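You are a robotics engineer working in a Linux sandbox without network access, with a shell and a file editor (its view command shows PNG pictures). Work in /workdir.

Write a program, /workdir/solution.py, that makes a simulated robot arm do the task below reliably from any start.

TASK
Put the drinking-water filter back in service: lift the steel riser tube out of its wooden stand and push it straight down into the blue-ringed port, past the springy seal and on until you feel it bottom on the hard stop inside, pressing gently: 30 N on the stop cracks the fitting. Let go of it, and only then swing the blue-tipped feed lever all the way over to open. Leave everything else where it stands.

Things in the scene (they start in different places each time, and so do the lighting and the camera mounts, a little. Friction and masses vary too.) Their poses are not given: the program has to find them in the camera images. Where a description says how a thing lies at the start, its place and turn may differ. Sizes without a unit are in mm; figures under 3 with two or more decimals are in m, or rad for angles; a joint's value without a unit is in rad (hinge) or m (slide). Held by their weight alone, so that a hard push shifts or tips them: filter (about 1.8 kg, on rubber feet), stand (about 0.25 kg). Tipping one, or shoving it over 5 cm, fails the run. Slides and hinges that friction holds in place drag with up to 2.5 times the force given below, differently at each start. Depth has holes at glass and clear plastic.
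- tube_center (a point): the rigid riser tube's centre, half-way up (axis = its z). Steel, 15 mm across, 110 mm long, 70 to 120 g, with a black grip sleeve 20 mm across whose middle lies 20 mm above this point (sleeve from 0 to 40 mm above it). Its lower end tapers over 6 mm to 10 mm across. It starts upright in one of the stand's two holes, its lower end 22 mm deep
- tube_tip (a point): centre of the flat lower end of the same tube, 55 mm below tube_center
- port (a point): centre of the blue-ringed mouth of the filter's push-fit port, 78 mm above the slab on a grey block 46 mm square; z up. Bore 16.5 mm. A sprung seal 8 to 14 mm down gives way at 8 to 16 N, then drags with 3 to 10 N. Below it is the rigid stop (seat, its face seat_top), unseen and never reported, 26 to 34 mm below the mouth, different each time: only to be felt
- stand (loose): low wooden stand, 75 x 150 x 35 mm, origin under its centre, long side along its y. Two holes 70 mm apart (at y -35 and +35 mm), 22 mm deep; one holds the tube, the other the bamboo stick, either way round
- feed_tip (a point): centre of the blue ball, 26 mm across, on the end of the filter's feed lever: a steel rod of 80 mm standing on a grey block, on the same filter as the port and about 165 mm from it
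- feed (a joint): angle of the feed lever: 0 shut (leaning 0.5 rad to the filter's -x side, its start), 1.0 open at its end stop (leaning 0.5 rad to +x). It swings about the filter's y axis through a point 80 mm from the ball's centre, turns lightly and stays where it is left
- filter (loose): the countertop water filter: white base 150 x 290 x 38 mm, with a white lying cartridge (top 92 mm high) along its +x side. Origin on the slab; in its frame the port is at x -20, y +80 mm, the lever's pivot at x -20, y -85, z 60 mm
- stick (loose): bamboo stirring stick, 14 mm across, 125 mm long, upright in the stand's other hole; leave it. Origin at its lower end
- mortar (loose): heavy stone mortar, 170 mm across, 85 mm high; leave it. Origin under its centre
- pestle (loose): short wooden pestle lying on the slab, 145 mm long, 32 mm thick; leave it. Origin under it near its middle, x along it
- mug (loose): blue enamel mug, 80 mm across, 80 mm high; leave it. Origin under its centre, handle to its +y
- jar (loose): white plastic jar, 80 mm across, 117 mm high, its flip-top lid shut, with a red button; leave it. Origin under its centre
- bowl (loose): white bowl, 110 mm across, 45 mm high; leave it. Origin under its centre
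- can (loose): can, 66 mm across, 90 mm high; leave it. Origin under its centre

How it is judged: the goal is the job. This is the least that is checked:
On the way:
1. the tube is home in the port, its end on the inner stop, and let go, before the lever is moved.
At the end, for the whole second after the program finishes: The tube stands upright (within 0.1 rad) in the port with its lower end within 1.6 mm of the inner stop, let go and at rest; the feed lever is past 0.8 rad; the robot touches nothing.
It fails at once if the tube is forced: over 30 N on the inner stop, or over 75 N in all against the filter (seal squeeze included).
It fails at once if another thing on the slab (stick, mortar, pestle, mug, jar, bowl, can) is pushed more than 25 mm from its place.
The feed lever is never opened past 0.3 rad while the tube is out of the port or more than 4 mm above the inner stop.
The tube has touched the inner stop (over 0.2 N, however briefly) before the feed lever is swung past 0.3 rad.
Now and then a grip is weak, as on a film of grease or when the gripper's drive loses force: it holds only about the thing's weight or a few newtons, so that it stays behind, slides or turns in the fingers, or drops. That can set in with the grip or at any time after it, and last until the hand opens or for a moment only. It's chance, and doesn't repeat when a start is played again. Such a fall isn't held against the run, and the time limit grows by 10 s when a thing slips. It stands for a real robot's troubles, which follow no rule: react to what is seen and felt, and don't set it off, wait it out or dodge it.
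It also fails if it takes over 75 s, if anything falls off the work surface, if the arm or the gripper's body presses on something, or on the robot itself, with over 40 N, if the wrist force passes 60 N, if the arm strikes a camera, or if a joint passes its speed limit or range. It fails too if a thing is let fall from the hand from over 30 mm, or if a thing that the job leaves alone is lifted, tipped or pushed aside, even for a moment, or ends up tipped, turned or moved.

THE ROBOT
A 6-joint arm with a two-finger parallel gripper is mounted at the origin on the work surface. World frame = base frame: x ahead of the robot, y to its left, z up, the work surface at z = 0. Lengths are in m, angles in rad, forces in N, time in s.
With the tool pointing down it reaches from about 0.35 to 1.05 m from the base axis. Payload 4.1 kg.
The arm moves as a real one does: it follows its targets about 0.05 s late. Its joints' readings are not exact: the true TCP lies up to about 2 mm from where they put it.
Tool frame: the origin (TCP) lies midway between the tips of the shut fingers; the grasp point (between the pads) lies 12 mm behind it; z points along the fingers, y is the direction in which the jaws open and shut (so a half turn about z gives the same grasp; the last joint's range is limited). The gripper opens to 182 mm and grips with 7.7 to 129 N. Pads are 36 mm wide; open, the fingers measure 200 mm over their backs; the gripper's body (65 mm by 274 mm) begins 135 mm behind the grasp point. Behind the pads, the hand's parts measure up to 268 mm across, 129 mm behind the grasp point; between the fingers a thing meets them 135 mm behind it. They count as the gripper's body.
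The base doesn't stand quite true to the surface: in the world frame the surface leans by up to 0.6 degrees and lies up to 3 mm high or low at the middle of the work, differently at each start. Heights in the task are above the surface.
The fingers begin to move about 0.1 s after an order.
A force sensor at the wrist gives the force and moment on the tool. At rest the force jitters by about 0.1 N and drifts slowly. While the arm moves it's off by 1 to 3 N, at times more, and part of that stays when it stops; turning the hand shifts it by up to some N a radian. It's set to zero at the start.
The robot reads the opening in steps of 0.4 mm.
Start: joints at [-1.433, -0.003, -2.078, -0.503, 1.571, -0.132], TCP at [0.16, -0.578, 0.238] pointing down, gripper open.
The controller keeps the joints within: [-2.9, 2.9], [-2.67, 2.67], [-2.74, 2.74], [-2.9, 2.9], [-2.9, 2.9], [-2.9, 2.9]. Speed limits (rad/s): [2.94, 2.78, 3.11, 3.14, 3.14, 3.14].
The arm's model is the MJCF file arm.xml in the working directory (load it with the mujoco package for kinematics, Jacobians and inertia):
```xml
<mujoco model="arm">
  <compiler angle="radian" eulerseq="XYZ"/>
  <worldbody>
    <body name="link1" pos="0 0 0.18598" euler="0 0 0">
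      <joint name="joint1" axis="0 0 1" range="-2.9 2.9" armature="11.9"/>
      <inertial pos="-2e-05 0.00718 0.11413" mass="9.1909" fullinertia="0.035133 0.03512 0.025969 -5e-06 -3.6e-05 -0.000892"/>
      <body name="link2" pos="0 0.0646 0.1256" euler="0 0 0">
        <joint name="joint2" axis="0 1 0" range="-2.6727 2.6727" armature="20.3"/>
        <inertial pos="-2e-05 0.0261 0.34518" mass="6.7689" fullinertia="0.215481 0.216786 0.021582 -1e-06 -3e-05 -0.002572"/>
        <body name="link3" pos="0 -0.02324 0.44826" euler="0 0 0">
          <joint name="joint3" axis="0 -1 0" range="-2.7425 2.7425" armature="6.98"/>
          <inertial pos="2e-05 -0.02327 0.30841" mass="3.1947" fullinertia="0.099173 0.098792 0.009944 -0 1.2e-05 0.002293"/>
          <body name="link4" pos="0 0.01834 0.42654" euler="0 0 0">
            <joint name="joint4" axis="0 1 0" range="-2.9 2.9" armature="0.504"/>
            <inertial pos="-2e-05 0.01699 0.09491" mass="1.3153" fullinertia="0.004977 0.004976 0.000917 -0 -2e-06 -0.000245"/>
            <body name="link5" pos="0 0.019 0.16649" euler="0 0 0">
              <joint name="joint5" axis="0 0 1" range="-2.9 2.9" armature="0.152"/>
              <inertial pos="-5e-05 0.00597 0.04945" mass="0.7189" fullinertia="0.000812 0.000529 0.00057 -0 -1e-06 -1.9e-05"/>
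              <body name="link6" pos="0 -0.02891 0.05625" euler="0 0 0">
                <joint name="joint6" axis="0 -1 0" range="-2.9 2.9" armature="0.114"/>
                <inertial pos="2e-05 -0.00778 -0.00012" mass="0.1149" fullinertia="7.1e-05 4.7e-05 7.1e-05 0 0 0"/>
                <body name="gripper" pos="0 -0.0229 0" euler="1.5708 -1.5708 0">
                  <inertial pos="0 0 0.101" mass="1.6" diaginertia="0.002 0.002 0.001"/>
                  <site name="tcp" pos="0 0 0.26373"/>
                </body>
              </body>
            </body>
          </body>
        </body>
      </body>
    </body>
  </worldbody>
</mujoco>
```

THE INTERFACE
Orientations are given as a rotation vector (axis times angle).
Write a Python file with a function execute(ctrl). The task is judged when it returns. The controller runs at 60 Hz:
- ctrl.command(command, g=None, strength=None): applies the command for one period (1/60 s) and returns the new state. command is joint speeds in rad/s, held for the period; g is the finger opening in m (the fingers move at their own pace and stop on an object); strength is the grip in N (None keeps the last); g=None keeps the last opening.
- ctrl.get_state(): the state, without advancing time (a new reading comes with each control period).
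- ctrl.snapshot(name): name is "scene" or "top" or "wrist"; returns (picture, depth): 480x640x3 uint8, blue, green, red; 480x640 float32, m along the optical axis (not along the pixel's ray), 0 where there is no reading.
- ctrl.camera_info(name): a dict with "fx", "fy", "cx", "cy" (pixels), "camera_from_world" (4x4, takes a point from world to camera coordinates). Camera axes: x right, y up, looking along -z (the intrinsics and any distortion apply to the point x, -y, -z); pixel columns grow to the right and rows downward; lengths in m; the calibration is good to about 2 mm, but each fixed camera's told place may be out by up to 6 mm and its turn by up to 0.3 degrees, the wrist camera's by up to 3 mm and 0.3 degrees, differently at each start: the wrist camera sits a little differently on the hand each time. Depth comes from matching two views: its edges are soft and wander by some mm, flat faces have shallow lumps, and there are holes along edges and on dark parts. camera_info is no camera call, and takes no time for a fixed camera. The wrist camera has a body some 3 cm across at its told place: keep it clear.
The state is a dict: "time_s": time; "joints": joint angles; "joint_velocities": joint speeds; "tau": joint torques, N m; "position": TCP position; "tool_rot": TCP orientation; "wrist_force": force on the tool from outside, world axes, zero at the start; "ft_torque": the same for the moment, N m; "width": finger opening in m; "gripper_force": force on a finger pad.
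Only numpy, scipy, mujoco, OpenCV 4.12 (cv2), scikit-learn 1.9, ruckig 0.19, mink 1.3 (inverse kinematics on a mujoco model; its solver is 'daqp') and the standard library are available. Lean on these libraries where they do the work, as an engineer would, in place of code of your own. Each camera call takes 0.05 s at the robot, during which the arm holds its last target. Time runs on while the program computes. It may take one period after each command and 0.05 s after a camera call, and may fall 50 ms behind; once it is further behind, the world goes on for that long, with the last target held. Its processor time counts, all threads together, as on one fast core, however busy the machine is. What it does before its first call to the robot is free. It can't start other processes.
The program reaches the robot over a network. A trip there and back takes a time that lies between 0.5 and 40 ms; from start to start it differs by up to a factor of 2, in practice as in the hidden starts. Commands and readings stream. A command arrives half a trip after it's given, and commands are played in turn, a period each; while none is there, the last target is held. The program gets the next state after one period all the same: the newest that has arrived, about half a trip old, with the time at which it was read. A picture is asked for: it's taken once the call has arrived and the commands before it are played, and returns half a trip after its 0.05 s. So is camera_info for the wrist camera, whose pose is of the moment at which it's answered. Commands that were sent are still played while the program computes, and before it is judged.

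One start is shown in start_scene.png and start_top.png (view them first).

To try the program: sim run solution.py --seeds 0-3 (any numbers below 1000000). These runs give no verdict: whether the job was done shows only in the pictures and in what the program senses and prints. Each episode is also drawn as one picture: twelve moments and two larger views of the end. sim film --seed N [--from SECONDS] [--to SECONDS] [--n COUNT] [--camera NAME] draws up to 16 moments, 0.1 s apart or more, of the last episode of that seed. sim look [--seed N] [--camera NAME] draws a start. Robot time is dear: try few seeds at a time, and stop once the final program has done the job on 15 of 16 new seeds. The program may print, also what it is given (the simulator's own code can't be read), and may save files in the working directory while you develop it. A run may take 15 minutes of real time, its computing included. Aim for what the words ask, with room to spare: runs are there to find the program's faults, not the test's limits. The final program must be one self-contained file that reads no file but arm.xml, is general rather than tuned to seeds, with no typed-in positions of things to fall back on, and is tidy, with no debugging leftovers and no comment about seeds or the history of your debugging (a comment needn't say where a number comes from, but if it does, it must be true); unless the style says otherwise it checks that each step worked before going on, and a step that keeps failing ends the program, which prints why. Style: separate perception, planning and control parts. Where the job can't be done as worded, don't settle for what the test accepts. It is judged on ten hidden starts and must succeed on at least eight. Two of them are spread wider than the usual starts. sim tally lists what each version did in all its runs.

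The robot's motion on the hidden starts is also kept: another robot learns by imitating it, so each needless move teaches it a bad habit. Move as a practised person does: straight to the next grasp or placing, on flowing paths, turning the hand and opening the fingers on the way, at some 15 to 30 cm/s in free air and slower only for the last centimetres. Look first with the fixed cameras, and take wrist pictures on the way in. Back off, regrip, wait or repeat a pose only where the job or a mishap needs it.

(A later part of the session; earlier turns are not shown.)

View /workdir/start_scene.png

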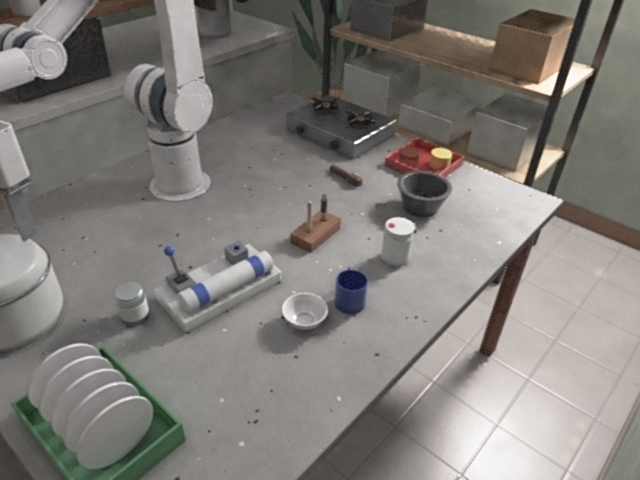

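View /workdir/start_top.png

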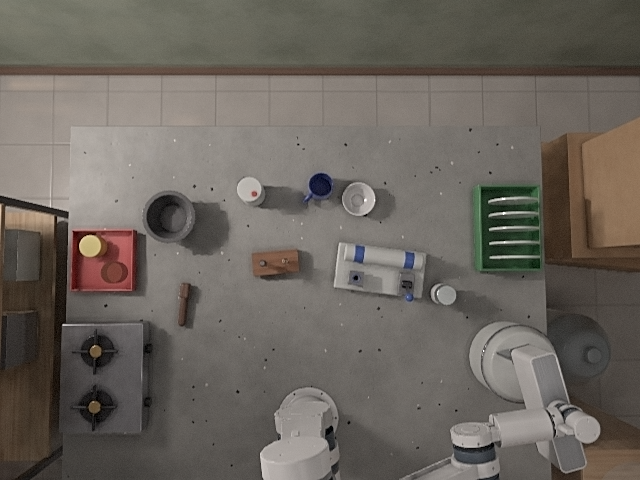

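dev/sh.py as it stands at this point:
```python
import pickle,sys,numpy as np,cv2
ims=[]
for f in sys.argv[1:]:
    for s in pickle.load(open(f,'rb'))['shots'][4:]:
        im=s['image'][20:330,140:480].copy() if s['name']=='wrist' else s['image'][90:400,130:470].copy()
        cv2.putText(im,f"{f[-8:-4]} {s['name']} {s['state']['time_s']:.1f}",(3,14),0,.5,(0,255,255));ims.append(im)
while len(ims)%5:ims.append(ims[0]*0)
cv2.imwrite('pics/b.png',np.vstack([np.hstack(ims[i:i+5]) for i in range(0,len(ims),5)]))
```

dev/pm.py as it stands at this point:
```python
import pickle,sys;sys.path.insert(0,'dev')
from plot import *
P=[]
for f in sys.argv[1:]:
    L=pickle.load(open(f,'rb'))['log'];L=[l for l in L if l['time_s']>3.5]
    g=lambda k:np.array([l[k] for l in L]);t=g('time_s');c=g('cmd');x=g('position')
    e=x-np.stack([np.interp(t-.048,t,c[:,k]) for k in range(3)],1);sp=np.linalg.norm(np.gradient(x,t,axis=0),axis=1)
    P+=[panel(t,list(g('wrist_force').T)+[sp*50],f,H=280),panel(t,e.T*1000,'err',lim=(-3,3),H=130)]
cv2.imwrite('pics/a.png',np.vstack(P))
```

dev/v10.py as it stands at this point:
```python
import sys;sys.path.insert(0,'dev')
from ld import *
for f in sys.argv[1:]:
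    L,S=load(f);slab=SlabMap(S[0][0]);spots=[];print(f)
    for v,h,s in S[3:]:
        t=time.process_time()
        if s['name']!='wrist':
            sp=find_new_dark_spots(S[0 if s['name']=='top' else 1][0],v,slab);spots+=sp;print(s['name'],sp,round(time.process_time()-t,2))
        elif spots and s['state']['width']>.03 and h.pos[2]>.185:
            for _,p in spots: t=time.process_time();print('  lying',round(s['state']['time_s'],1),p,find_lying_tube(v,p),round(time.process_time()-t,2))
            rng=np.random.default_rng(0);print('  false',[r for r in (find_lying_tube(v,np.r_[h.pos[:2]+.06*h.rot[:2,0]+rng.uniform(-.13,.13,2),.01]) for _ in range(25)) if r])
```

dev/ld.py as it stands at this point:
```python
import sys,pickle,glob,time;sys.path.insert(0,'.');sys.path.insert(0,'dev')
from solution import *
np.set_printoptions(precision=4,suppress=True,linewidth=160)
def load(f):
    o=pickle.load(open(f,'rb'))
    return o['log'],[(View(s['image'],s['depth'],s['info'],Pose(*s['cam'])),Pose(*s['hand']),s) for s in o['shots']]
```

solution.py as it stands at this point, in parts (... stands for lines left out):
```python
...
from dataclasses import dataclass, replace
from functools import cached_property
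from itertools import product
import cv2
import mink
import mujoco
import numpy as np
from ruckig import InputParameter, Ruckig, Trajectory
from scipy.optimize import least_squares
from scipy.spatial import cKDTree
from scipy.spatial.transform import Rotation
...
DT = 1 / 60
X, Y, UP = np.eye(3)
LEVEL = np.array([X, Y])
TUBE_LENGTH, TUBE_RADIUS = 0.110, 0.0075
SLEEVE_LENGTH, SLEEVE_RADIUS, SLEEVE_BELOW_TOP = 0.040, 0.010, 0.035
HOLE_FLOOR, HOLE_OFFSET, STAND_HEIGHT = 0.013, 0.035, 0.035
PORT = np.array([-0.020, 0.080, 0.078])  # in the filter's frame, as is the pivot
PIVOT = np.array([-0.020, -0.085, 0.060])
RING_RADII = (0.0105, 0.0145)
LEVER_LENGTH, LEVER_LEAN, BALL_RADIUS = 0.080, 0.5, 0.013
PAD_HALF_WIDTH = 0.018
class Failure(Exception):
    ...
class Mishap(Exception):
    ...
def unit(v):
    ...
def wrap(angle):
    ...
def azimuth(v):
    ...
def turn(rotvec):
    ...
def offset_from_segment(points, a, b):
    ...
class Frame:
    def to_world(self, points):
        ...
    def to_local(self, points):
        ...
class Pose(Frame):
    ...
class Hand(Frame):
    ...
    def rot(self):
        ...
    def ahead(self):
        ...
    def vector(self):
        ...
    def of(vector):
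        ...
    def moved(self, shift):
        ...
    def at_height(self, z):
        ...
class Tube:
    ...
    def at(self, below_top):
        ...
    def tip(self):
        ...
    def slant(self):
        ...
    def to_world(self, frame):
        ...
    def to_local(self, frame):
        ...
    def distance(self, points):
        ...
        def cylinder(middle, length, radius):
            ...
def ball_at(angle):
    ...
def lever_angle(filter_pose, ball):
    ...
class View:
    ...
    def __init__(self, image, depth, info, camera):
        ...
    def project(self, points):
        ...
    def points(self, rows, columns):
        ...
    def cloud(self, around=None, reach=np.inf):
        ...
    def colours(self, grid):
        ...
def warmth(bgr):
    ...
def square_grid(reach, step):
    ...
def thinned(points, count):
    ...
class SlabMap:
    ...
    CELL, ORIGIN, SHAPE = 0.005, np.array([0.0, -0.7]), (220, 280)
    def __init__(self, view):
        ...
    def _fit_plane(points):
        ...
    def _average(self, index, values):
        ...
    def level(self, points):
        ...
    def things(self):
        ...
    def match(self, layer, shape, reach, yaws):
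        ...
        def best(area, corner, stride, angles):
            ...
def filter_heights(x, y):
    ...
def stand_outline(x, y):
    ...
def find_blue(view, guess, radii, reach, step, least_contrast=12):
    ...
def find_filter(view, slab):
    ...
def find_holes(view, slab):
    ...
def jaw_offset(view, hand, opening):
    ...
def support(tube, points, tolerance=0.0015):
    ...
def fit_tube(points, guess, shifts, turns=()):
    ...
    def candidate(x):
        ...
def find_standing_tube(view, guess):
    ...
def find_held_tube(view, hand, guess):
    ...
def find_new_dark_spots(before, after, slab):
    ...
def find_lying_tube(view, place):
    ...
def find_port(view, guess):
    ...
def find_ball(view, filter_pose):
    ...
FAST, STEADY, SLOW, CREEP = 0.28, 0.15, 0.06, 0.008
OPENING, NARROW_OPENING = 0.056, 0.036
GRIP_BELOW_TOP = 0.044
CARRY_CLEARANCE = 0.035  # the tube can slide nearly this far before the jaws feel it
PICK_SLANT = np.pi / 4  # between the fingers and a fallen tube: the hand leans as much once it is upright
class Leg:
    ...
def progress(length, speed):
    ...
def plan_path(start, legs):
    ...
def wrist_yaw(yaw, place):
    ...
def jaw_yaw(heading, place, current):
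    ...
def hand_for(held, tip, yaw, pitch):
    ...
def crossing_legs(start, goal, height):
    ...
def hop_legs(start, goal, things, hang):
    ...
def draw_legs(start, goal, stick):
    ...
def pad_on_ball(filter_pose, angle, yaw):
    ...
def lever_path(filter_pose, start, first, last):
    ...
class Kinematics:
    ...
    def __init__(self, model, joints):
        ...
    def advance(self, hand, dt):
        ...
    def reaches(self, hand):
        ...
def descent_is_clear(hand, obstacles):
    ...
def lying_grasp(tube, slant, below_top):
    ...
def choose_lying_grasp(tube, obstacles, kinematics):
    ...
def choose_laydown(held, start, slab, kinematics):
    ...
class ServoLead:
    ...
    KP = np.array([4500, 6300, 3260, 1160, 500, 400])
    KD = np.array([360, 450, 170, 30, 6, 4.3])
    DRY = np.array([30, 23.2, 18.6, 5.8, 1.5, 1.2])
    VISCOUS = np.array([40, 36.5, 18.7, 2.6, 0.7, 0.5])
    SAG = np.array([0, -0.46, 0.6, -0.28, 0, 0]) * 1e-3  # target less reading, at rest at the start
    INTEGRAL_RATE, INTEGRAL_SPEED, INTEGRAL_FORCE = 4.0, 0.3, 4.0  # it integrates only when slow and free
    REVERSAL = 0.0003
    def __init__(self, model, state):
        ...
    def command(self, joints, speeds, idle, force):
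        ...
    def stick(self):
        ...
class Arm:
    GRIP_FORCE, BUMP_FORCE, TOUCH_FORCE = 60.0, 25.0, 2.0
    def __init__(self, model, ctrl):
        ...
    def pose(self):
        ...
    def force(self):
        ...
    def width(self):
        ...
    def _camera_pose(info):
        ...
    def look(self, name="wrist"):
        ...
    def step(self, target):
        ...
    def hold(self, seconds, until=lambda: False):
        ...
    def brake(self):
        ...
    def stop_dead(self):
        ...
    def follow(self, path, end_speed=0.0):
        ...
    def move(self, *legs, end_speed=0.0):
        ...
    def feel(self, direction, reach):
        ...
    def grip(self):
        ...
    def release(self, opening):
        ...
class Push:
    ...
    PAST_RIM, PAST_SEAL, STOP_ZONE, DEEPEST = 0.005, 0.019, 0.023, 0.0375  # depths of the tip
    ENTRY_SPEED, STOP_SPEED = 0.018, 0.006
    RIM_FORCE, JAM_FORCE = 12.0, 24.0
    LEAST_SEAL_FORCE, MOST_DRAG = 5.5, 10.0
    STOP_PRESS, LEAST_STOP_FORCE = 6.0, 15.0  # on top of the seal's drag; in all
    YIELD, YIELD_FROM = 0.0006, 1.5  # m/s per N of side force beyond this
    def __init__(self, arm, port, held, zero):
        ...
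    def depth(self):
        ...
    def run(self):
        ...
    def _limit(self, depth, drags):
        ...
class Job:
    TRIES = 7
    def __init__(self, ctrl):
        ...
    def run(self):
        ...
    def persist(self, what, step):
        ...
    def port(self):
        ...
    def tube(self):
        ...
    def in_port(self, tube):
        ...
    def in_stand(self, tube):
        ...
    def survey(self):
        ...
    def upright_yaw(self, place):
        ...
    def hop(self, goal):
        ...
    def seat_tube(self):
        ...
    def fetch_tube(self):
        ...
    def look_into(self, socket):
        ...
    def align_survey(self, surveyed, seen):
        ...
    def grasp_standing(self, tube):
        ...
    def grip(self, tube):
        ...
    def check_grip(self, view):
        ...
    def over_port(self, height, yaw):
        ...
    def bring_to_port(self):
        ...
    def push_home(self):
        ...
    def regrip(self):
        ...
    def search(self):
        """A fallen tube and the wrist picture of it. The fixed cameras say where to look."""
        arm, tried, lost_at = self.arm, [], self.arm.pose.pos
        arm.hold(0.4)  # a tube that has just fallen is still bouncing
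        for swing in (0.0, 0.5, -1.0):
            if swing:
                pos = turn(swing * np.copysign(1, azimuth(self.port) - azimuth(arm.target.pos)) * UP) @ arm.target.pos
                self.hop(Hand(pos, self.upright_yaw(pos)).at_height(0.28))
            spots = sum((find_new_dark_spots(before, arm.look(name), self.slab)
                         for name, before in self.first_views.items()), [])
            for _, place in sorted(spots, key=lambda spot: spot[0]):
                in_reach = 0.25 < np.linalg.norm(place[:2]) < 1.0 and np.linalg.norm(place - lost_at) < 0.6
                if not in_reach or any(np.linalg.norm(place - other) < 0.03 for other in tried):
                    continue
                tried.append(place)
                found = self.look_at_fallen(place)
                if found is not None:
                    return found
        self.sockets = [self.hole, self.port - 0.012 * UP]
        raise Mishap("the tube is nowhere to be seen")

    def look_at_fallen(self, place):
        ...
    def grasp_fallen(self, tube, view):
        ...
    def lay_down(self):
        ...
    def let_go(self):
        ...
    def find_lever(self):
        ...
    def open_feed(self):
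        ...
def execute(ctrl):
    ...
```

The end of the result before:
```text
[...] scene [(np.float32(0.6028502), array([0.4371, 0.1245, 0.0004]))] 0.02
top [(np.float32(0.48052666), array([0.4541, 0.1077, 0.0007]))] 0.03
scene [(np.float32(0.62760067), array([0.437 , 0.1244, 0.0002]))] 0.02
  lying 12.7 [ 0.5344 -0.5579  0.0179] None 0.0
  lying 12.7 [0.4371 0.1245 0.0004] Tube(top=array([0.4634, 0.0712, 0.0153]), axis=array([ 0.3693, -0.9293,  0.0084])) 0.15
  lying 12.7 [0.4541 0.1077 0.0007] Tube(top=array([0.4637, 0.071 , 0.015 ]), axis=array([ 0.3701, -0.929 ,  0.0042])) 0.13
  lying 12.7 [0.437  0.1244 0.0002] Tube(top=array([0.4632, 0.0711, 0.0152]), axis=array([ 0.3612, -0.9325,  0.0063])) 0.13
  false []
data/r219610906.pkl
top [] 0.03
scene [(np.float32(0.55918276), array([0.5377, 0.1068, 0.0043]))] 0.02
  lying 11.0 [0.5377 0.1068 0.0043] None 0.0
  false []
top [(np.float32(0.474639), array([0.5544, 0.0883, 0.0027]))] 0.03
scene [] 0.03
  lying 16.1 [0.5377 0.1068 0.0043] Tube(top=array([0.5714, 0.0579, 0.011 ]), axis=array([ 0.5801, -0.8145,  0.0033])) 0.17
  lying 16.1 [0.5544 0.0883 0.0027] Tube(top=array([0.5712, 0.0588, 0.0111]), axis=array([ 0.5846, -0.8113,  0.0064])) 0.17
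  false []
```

```bash
cd /workdir; python - <<'E'
s=open('solution.py').read()
s=s.replace("key=lambda spot: spot[0]):","key=lambda spot: spot[0] + 0.5 * np.linalg.norm(spot[1] - lost_at)):")
open('solution.py','w').write(s)
E
cat > dev/mk.sh <<'E'
cat solution.py dev/rec.py dev/inject.py > dev/run.py; echo "MODES=$1" >> dev/run.py; sim run dev/run.py --seeds $2 | grep -v drawn
E
sh dev/mk.sh "[('lift',-1,62,.0204)]" 6; sh dev/mk.sh "[('carry',.05,9,.0203)]" 7;  sh dev/mk.sh "[('push',2.5,600,.01995)]" 8
```

```text
seed 6: ran (20.1 s, 0.14 s of it while the program computed)
  peaks (forces smoothed over 0.04 s; joint_speed as a share of its limit): {'wrist_N': 19.49, 'joint_speed': 0.24}
  printed:
    inject ('lift', -1, 62, 0.0204) 5.31
    6.8 s: the tube slipped in the fingers
    14.6 s: the tube is on the stop, 27.2 mm deep
    18.8 s: the feed is open, the lever at 1.01 rad
    saved /workdir/data/r219739072.pkl
1 run
seed 7: ran (43.17 s, 0.94 s of it while the program computed)
  peaks (forces smoothed over 0.04 s; joint_speed as a share of its limit): {'wrist_N': 20.82, 'joint_speed': 0.64}
  printed:
    inject ('carry', 0.05, 9, 0.0203) 6.67
    7.4 s: the tube slipped in the fingers
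    13.4 s: the tube is nowhere to be seen
    34.3 s: the tube cannot be made out in the hand
    34.5 s: the tube cannot be made out in the hand
    34.6 s: the tube cannot be made out in the hand
    35.7 s: the fingers slid down the tube with it 35 mm deep
    36.2 s: the tube is on the stop, 31.7 mm deep
    41.7 s: the feed is open, the lever at 0.99 rad
    saved /workdir/data/r219791168.pkl
1 run
seed 8: ran (21.86 s, 0.23 s of it while the program computed)
  peaks (forces smoothed over 0.04 s; joint_speed as a share of its limit): {'wrist_N': 19.64, 'joint_speed': 0.23}
  printed:
    inject ('push', 2.5, 600, 0.01995) 9.86
    14.0 s: the fingers slid down the tube with it 15 mm deep
    16.2 s: the tube is on the stop, 30.8 mm deep
    20.5 s: the feed is open, the lever at 1.00 rad
    saved /workdir/data/r219822029.pkl
1 run
```

```bash
cd /workdir; python dev/sh.py data/r219791168.pkl; python dev/pm.py data/r219739072.pkl data/r219791168.pkl data/r219822029.pkl; OMP_NUM_THREADS=1 python dev/v10.py data/r219791168.pkl
```

View /workdir/pics/b.png

View /workdir/pics/a.png

```text
data/r219791168.pkl
top [(np.float32(0.488967), array([0.543 , 0.0502, 0.0033])), (np.float32(0.7025055), array([ 0.5433, -0.6822,  0.0048])), (np.float32(0.7016766), array([ 0.494 , -0.5586,  0.0283]))] 0.04
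scene [(np.float32(0.619661), array([0.5444, 0.0572, 0.0081]))] 0.03
  lying 8.6 [0.543  0.0502 0.0033] None 0.17
  lying 8.6 [ 0.5433 -0.6822  0.0048] None 0.0
  lying 8.6 [ 0.494  -0.5586  0.0283] None 0.0
  lying 8.6 [0.5444 0.0572 0.0081] Tube(top=array([0.5513, 0.0264, 0.0142]), axis=array([ 0.3407, -0.9402,  0.0035])) 0.17
  false []
top [(np.float32(0.47098607), array([0.5426, 0.0573, 0.0057]))] 0.03
scene [(np.float32(0.6362922), array([0.5447, 0.0551, 0.008 ]))] 0.03
top [(np.float32(0.480962), array([0.5427, 0.0573, 0.0057]))] 0.03
scene [(np.float32(0.6131163), array([0.5437, 0.0572, 0.008 ]))] 0.02
  lying 19.4 [0.543  0.0502 0.0033] None 0.0
  lying 19.4 [ 0.5433 -0.6822  0.0048] None 0.0
  lying 19.4 [ 0.494  -0.5586  0.0283] None 0.0
  lying 19.4 [0.5444 0.0572 0.0081] None 0.0
  lying 19.4 [0.5426 0.0573 0.0057] None 0.0
  lying 19.4 [0.5447 0.0551 0.008 ] None 0.0
  lying 19.4 [0.5427 0.0573 0.0057] None 0.0
  lying 19.4 [0.5437 0.0572 0.008 ] None 0.0
  false []
top [(np.float32(0.66280365), array([ 0.7514, -0.7546,  0.0393])), (np.float32(0.6481423), array([ 0.6982, -0.7528,  0.0339])), (np.float32(0.62067634), array([ 0.6487, -0.7521,  0.0374])), (np.float32(0.65292126), array([ 0.6019, -0.7567,  0.0359])), (np.float32(0.48272052), array([0.5424, 0.0573, 0.0057])), (np.float32(0.57475513), array([ 0.5541, -0.7536,  0.0328]))] 0.04
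scene [(np.float32(0.64631367), array([0.5444, 0.0562, 0.0082]))] 0.03
  lying 21.6 [0.543  0.0502 0.0033] Tube(top=array([0.5507, 0.0269, 0.0143]), axis=array([ 0.3227, -0.9465,  0.0013])) 0.17
  lying 21.6 [ 0.5433 -0.6822  0.0048] None 0.0
  lying 21.6 [ 0.494  -0.5586  0.0283] None 0.0
  lying 21.6 [0.5444 0.0572 0.0081] Tube(top=array([0.5507, 0.0269, 0.0143]), axis=array([ 0.3227, -0.9465,  0.0013])) 0.15
  lying 21.6 [0.5426 0.0573 0.0057] Tube(top=array([0.5507, 0.0269, 0.0143]), axis=array([ 0.3227, -0.9465,  0.0013])) 0.17
  lying 21.6 [0.5447 0.0551 0.008 ] Tube(top=array([0.5507, 0.0269, 0.0143]), axis=array([ 0.3227, -0.9465,  0.0013])) 0.17
  lying 21.6 [0.5427 0.0573 0.0057] Tube(top=array([0.5507, 0.0269, 0.0143]), axis=array([ 0.3227, -0.9465,  0.0013])) 0.17
  lying 21.6 [0.5437 0.0572 0.008 ] Tube(top=array([0.5507, 0.0269, 0.0143]), axis=array([ 0.3227, -0.9465,  0.0013])) 0.16
  lying 21.6 [ 0.7514 -0.7546  0.0393] None 0.0
  lying 21.6 [ 0.6982 -0.7528  0.0339] None 0.0
  lying 21.6 [ 0.6487 -0.7521  0.0374] None 0.0
  lying 21.6 [ 0.6019 -0.7567  0.0359] None 0.0
  lying 21.6 [0.5424 0.0573 0.0057] Tube(top=array([0.5507, 0.0269, 0.0143]), axis=array([ 0.3227, -0.9465,  0.0013])) 0.16
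  lying 21.6 [ 0.5541 -0.7536  0.0328] None 0.0
  lying 21.6 [0.5444 0.0562 0.0082] Tube(top=array([0.5507, 0.0269, 0.0143]), axis=array([ 0.3227, -0.9465,  0.0013])) 0.15
  false []
```

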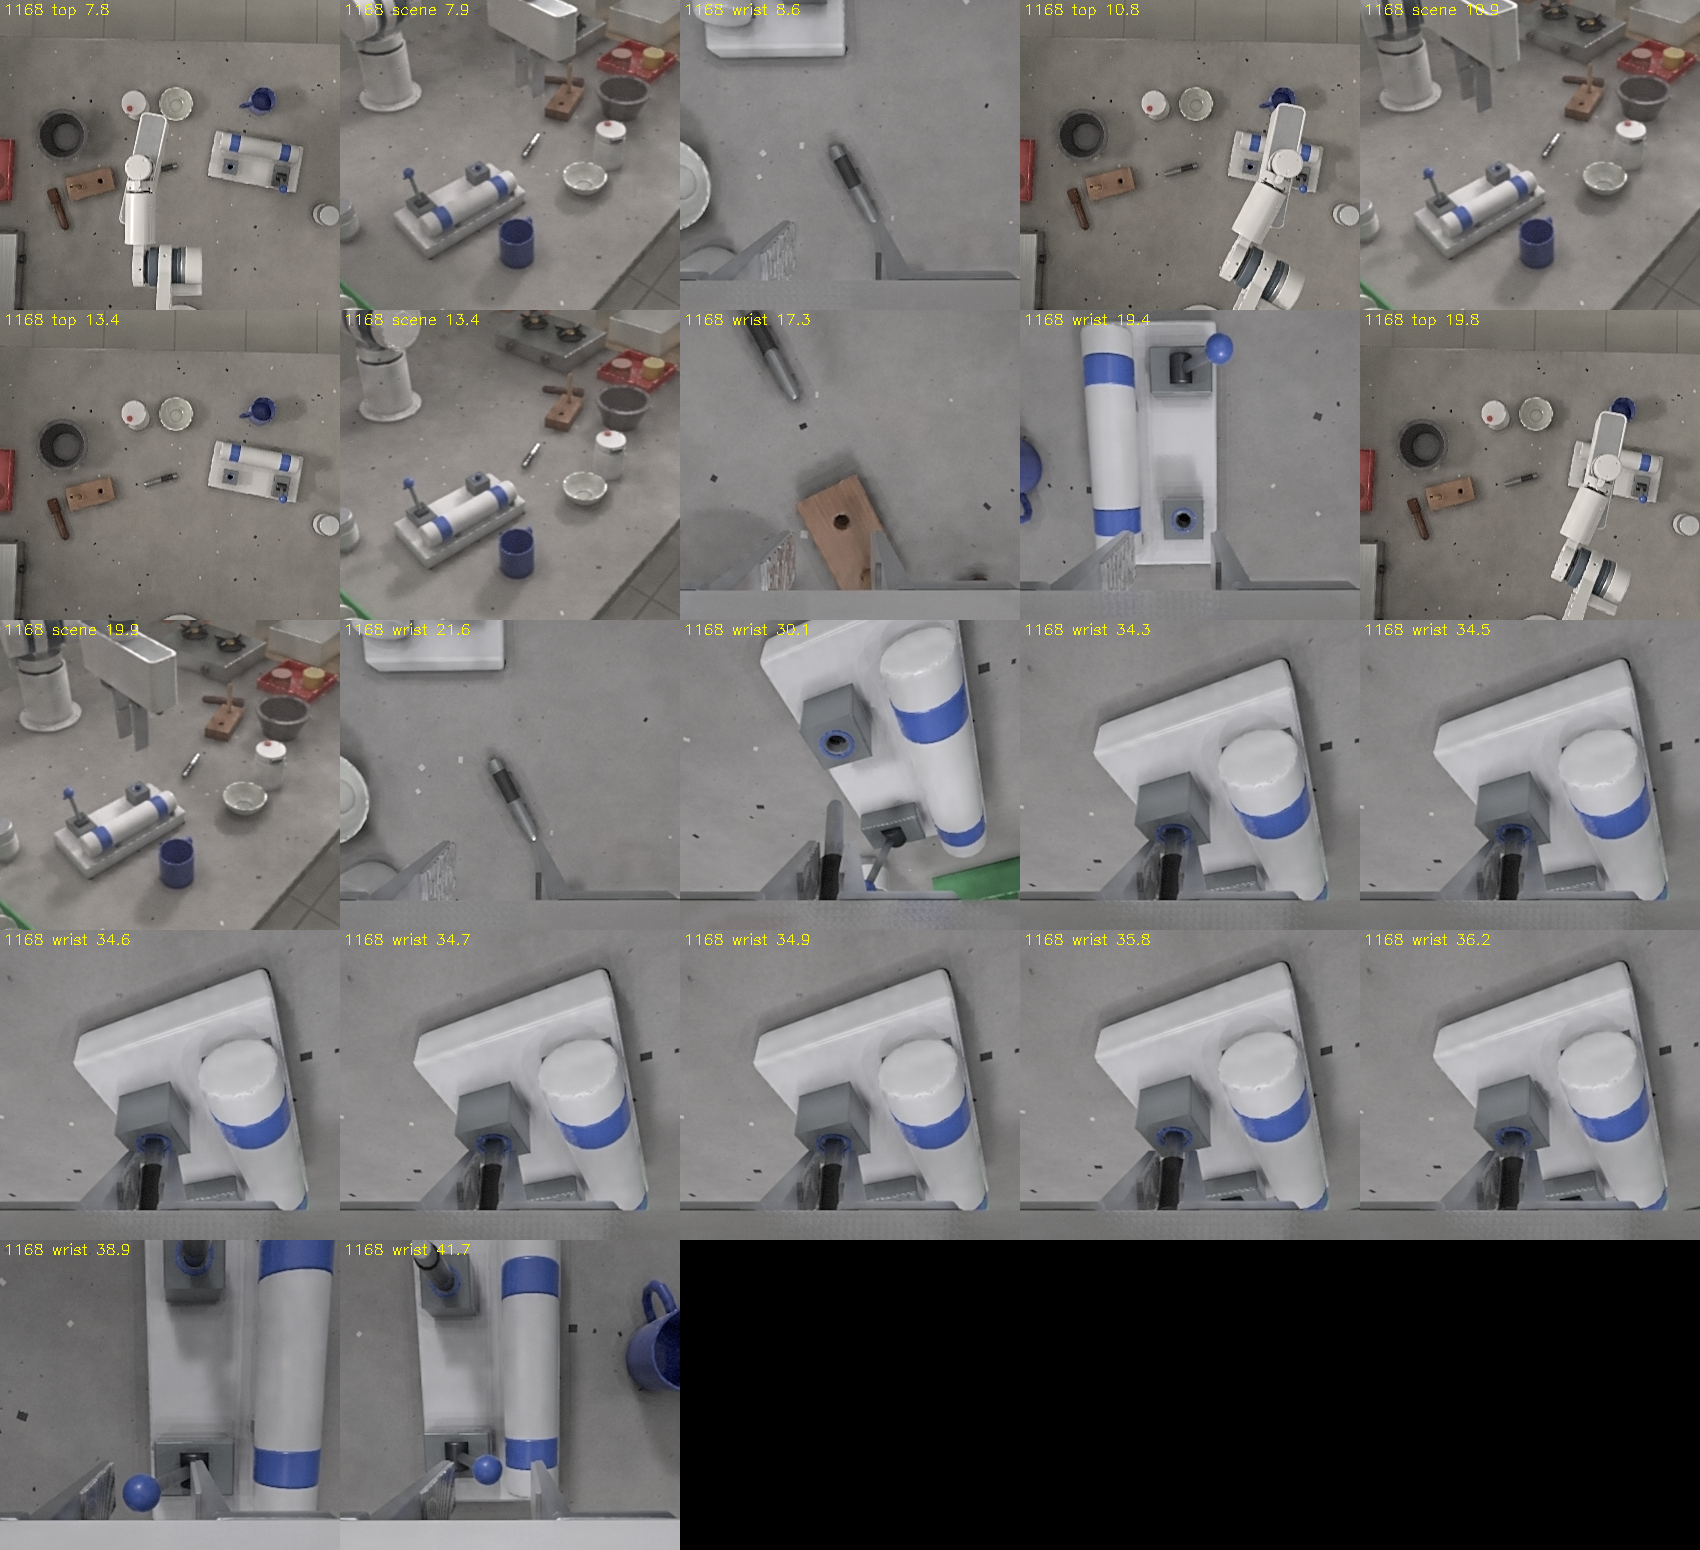

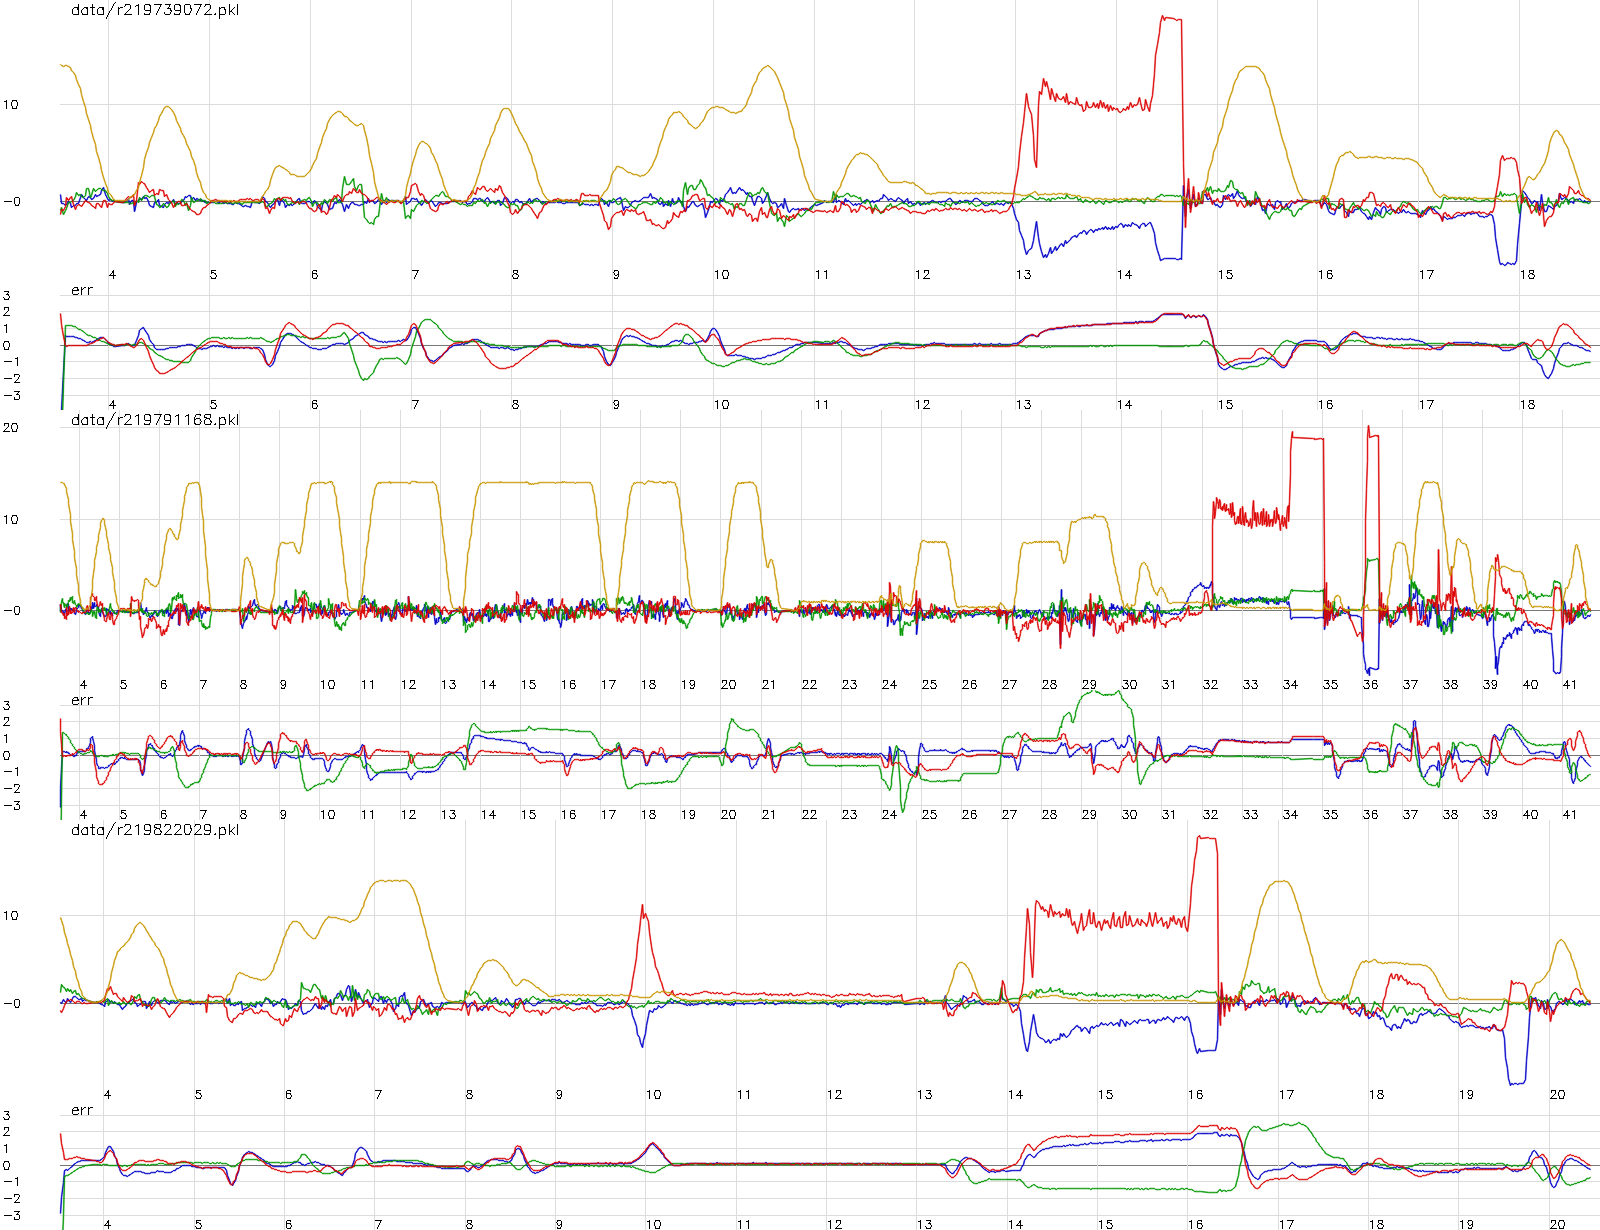

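```bash
cd /workdir; cat > dev/v11.py <<'E'
import sys;sys.path.insert(0,'dev')
from ld import *
import solution as so
L,S=load('data/r219791168.pkl')
v=[x for x in S if abs(x[2]['state']['time_s']-8.6)<.1][0][0]
f0=so.fit_tube
def dbg(p,g,*a):
    r=f0(p,g,*a);print(' guess',g,'->',r)
    if r: d=r.distance(p);print(np.sum((d>.004)&(d<.01)),np.sum(abs(d)<.002),np.ptp(p[abs(d)<.002]@r.axis))
    return r
so.fit_tube=dbg;find_lying_tube(v,np.array([.543,.0502,.0033]));so.fit_tube=f0
rows=[]
for f,ts in (('data/r219791168.pkl',(30.1,34.3,36.2)),('data/r219604112.pkl',(22.3,26.3)),('data/r219822029.pkl',(13.2,))):
    L,S=load(f)
    for t in ts:
        v,h,s=min(S,key=lambda x:abs(x[2]['state']['time_s']-t));P,C=v.cloud(h.pos,.11);p=h.to_local(P)*1000;m=abs(p[:,1])<4.5
        c=np.full((560,560,3),(255,230,200),np.uint8)
        for q,k in zip(p[m],C[m]): cv2.circle(c,(int(280+q[2]*4),int(400-q[0]*4)),1,k.tolist(),-1)
        rows.append(c)
cv2.imwrite('pics/a.png',np.vstack([np.hstack(rows[:3]),np.hstack(rows[3:])]))
E
python dev/v11.py
```

View /workdir/pics/a.png

```text
 guess Tube(top=array([0.5284, 0.0929, 0.0138]), axis=array([-0.3233,  0.9463,  0.    ])) -> Tube(top=array([0.5273, 0.0935, 0.014 ]), axis=array([-0.3381,  0.9411, -0.0064]))
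45 795 0.0720214510751764
 guess Tube(top=array([0.5273, 0.0935, 0.014 ]), axis=array([-0.3381,  0.9411, -0.0064])) -> Tube(top=array([0.5276, 0.0938, 0.0141]), axis=array([-0.3256,  0.9455, -0.0024]))
46 783 0.07150709594373446
```

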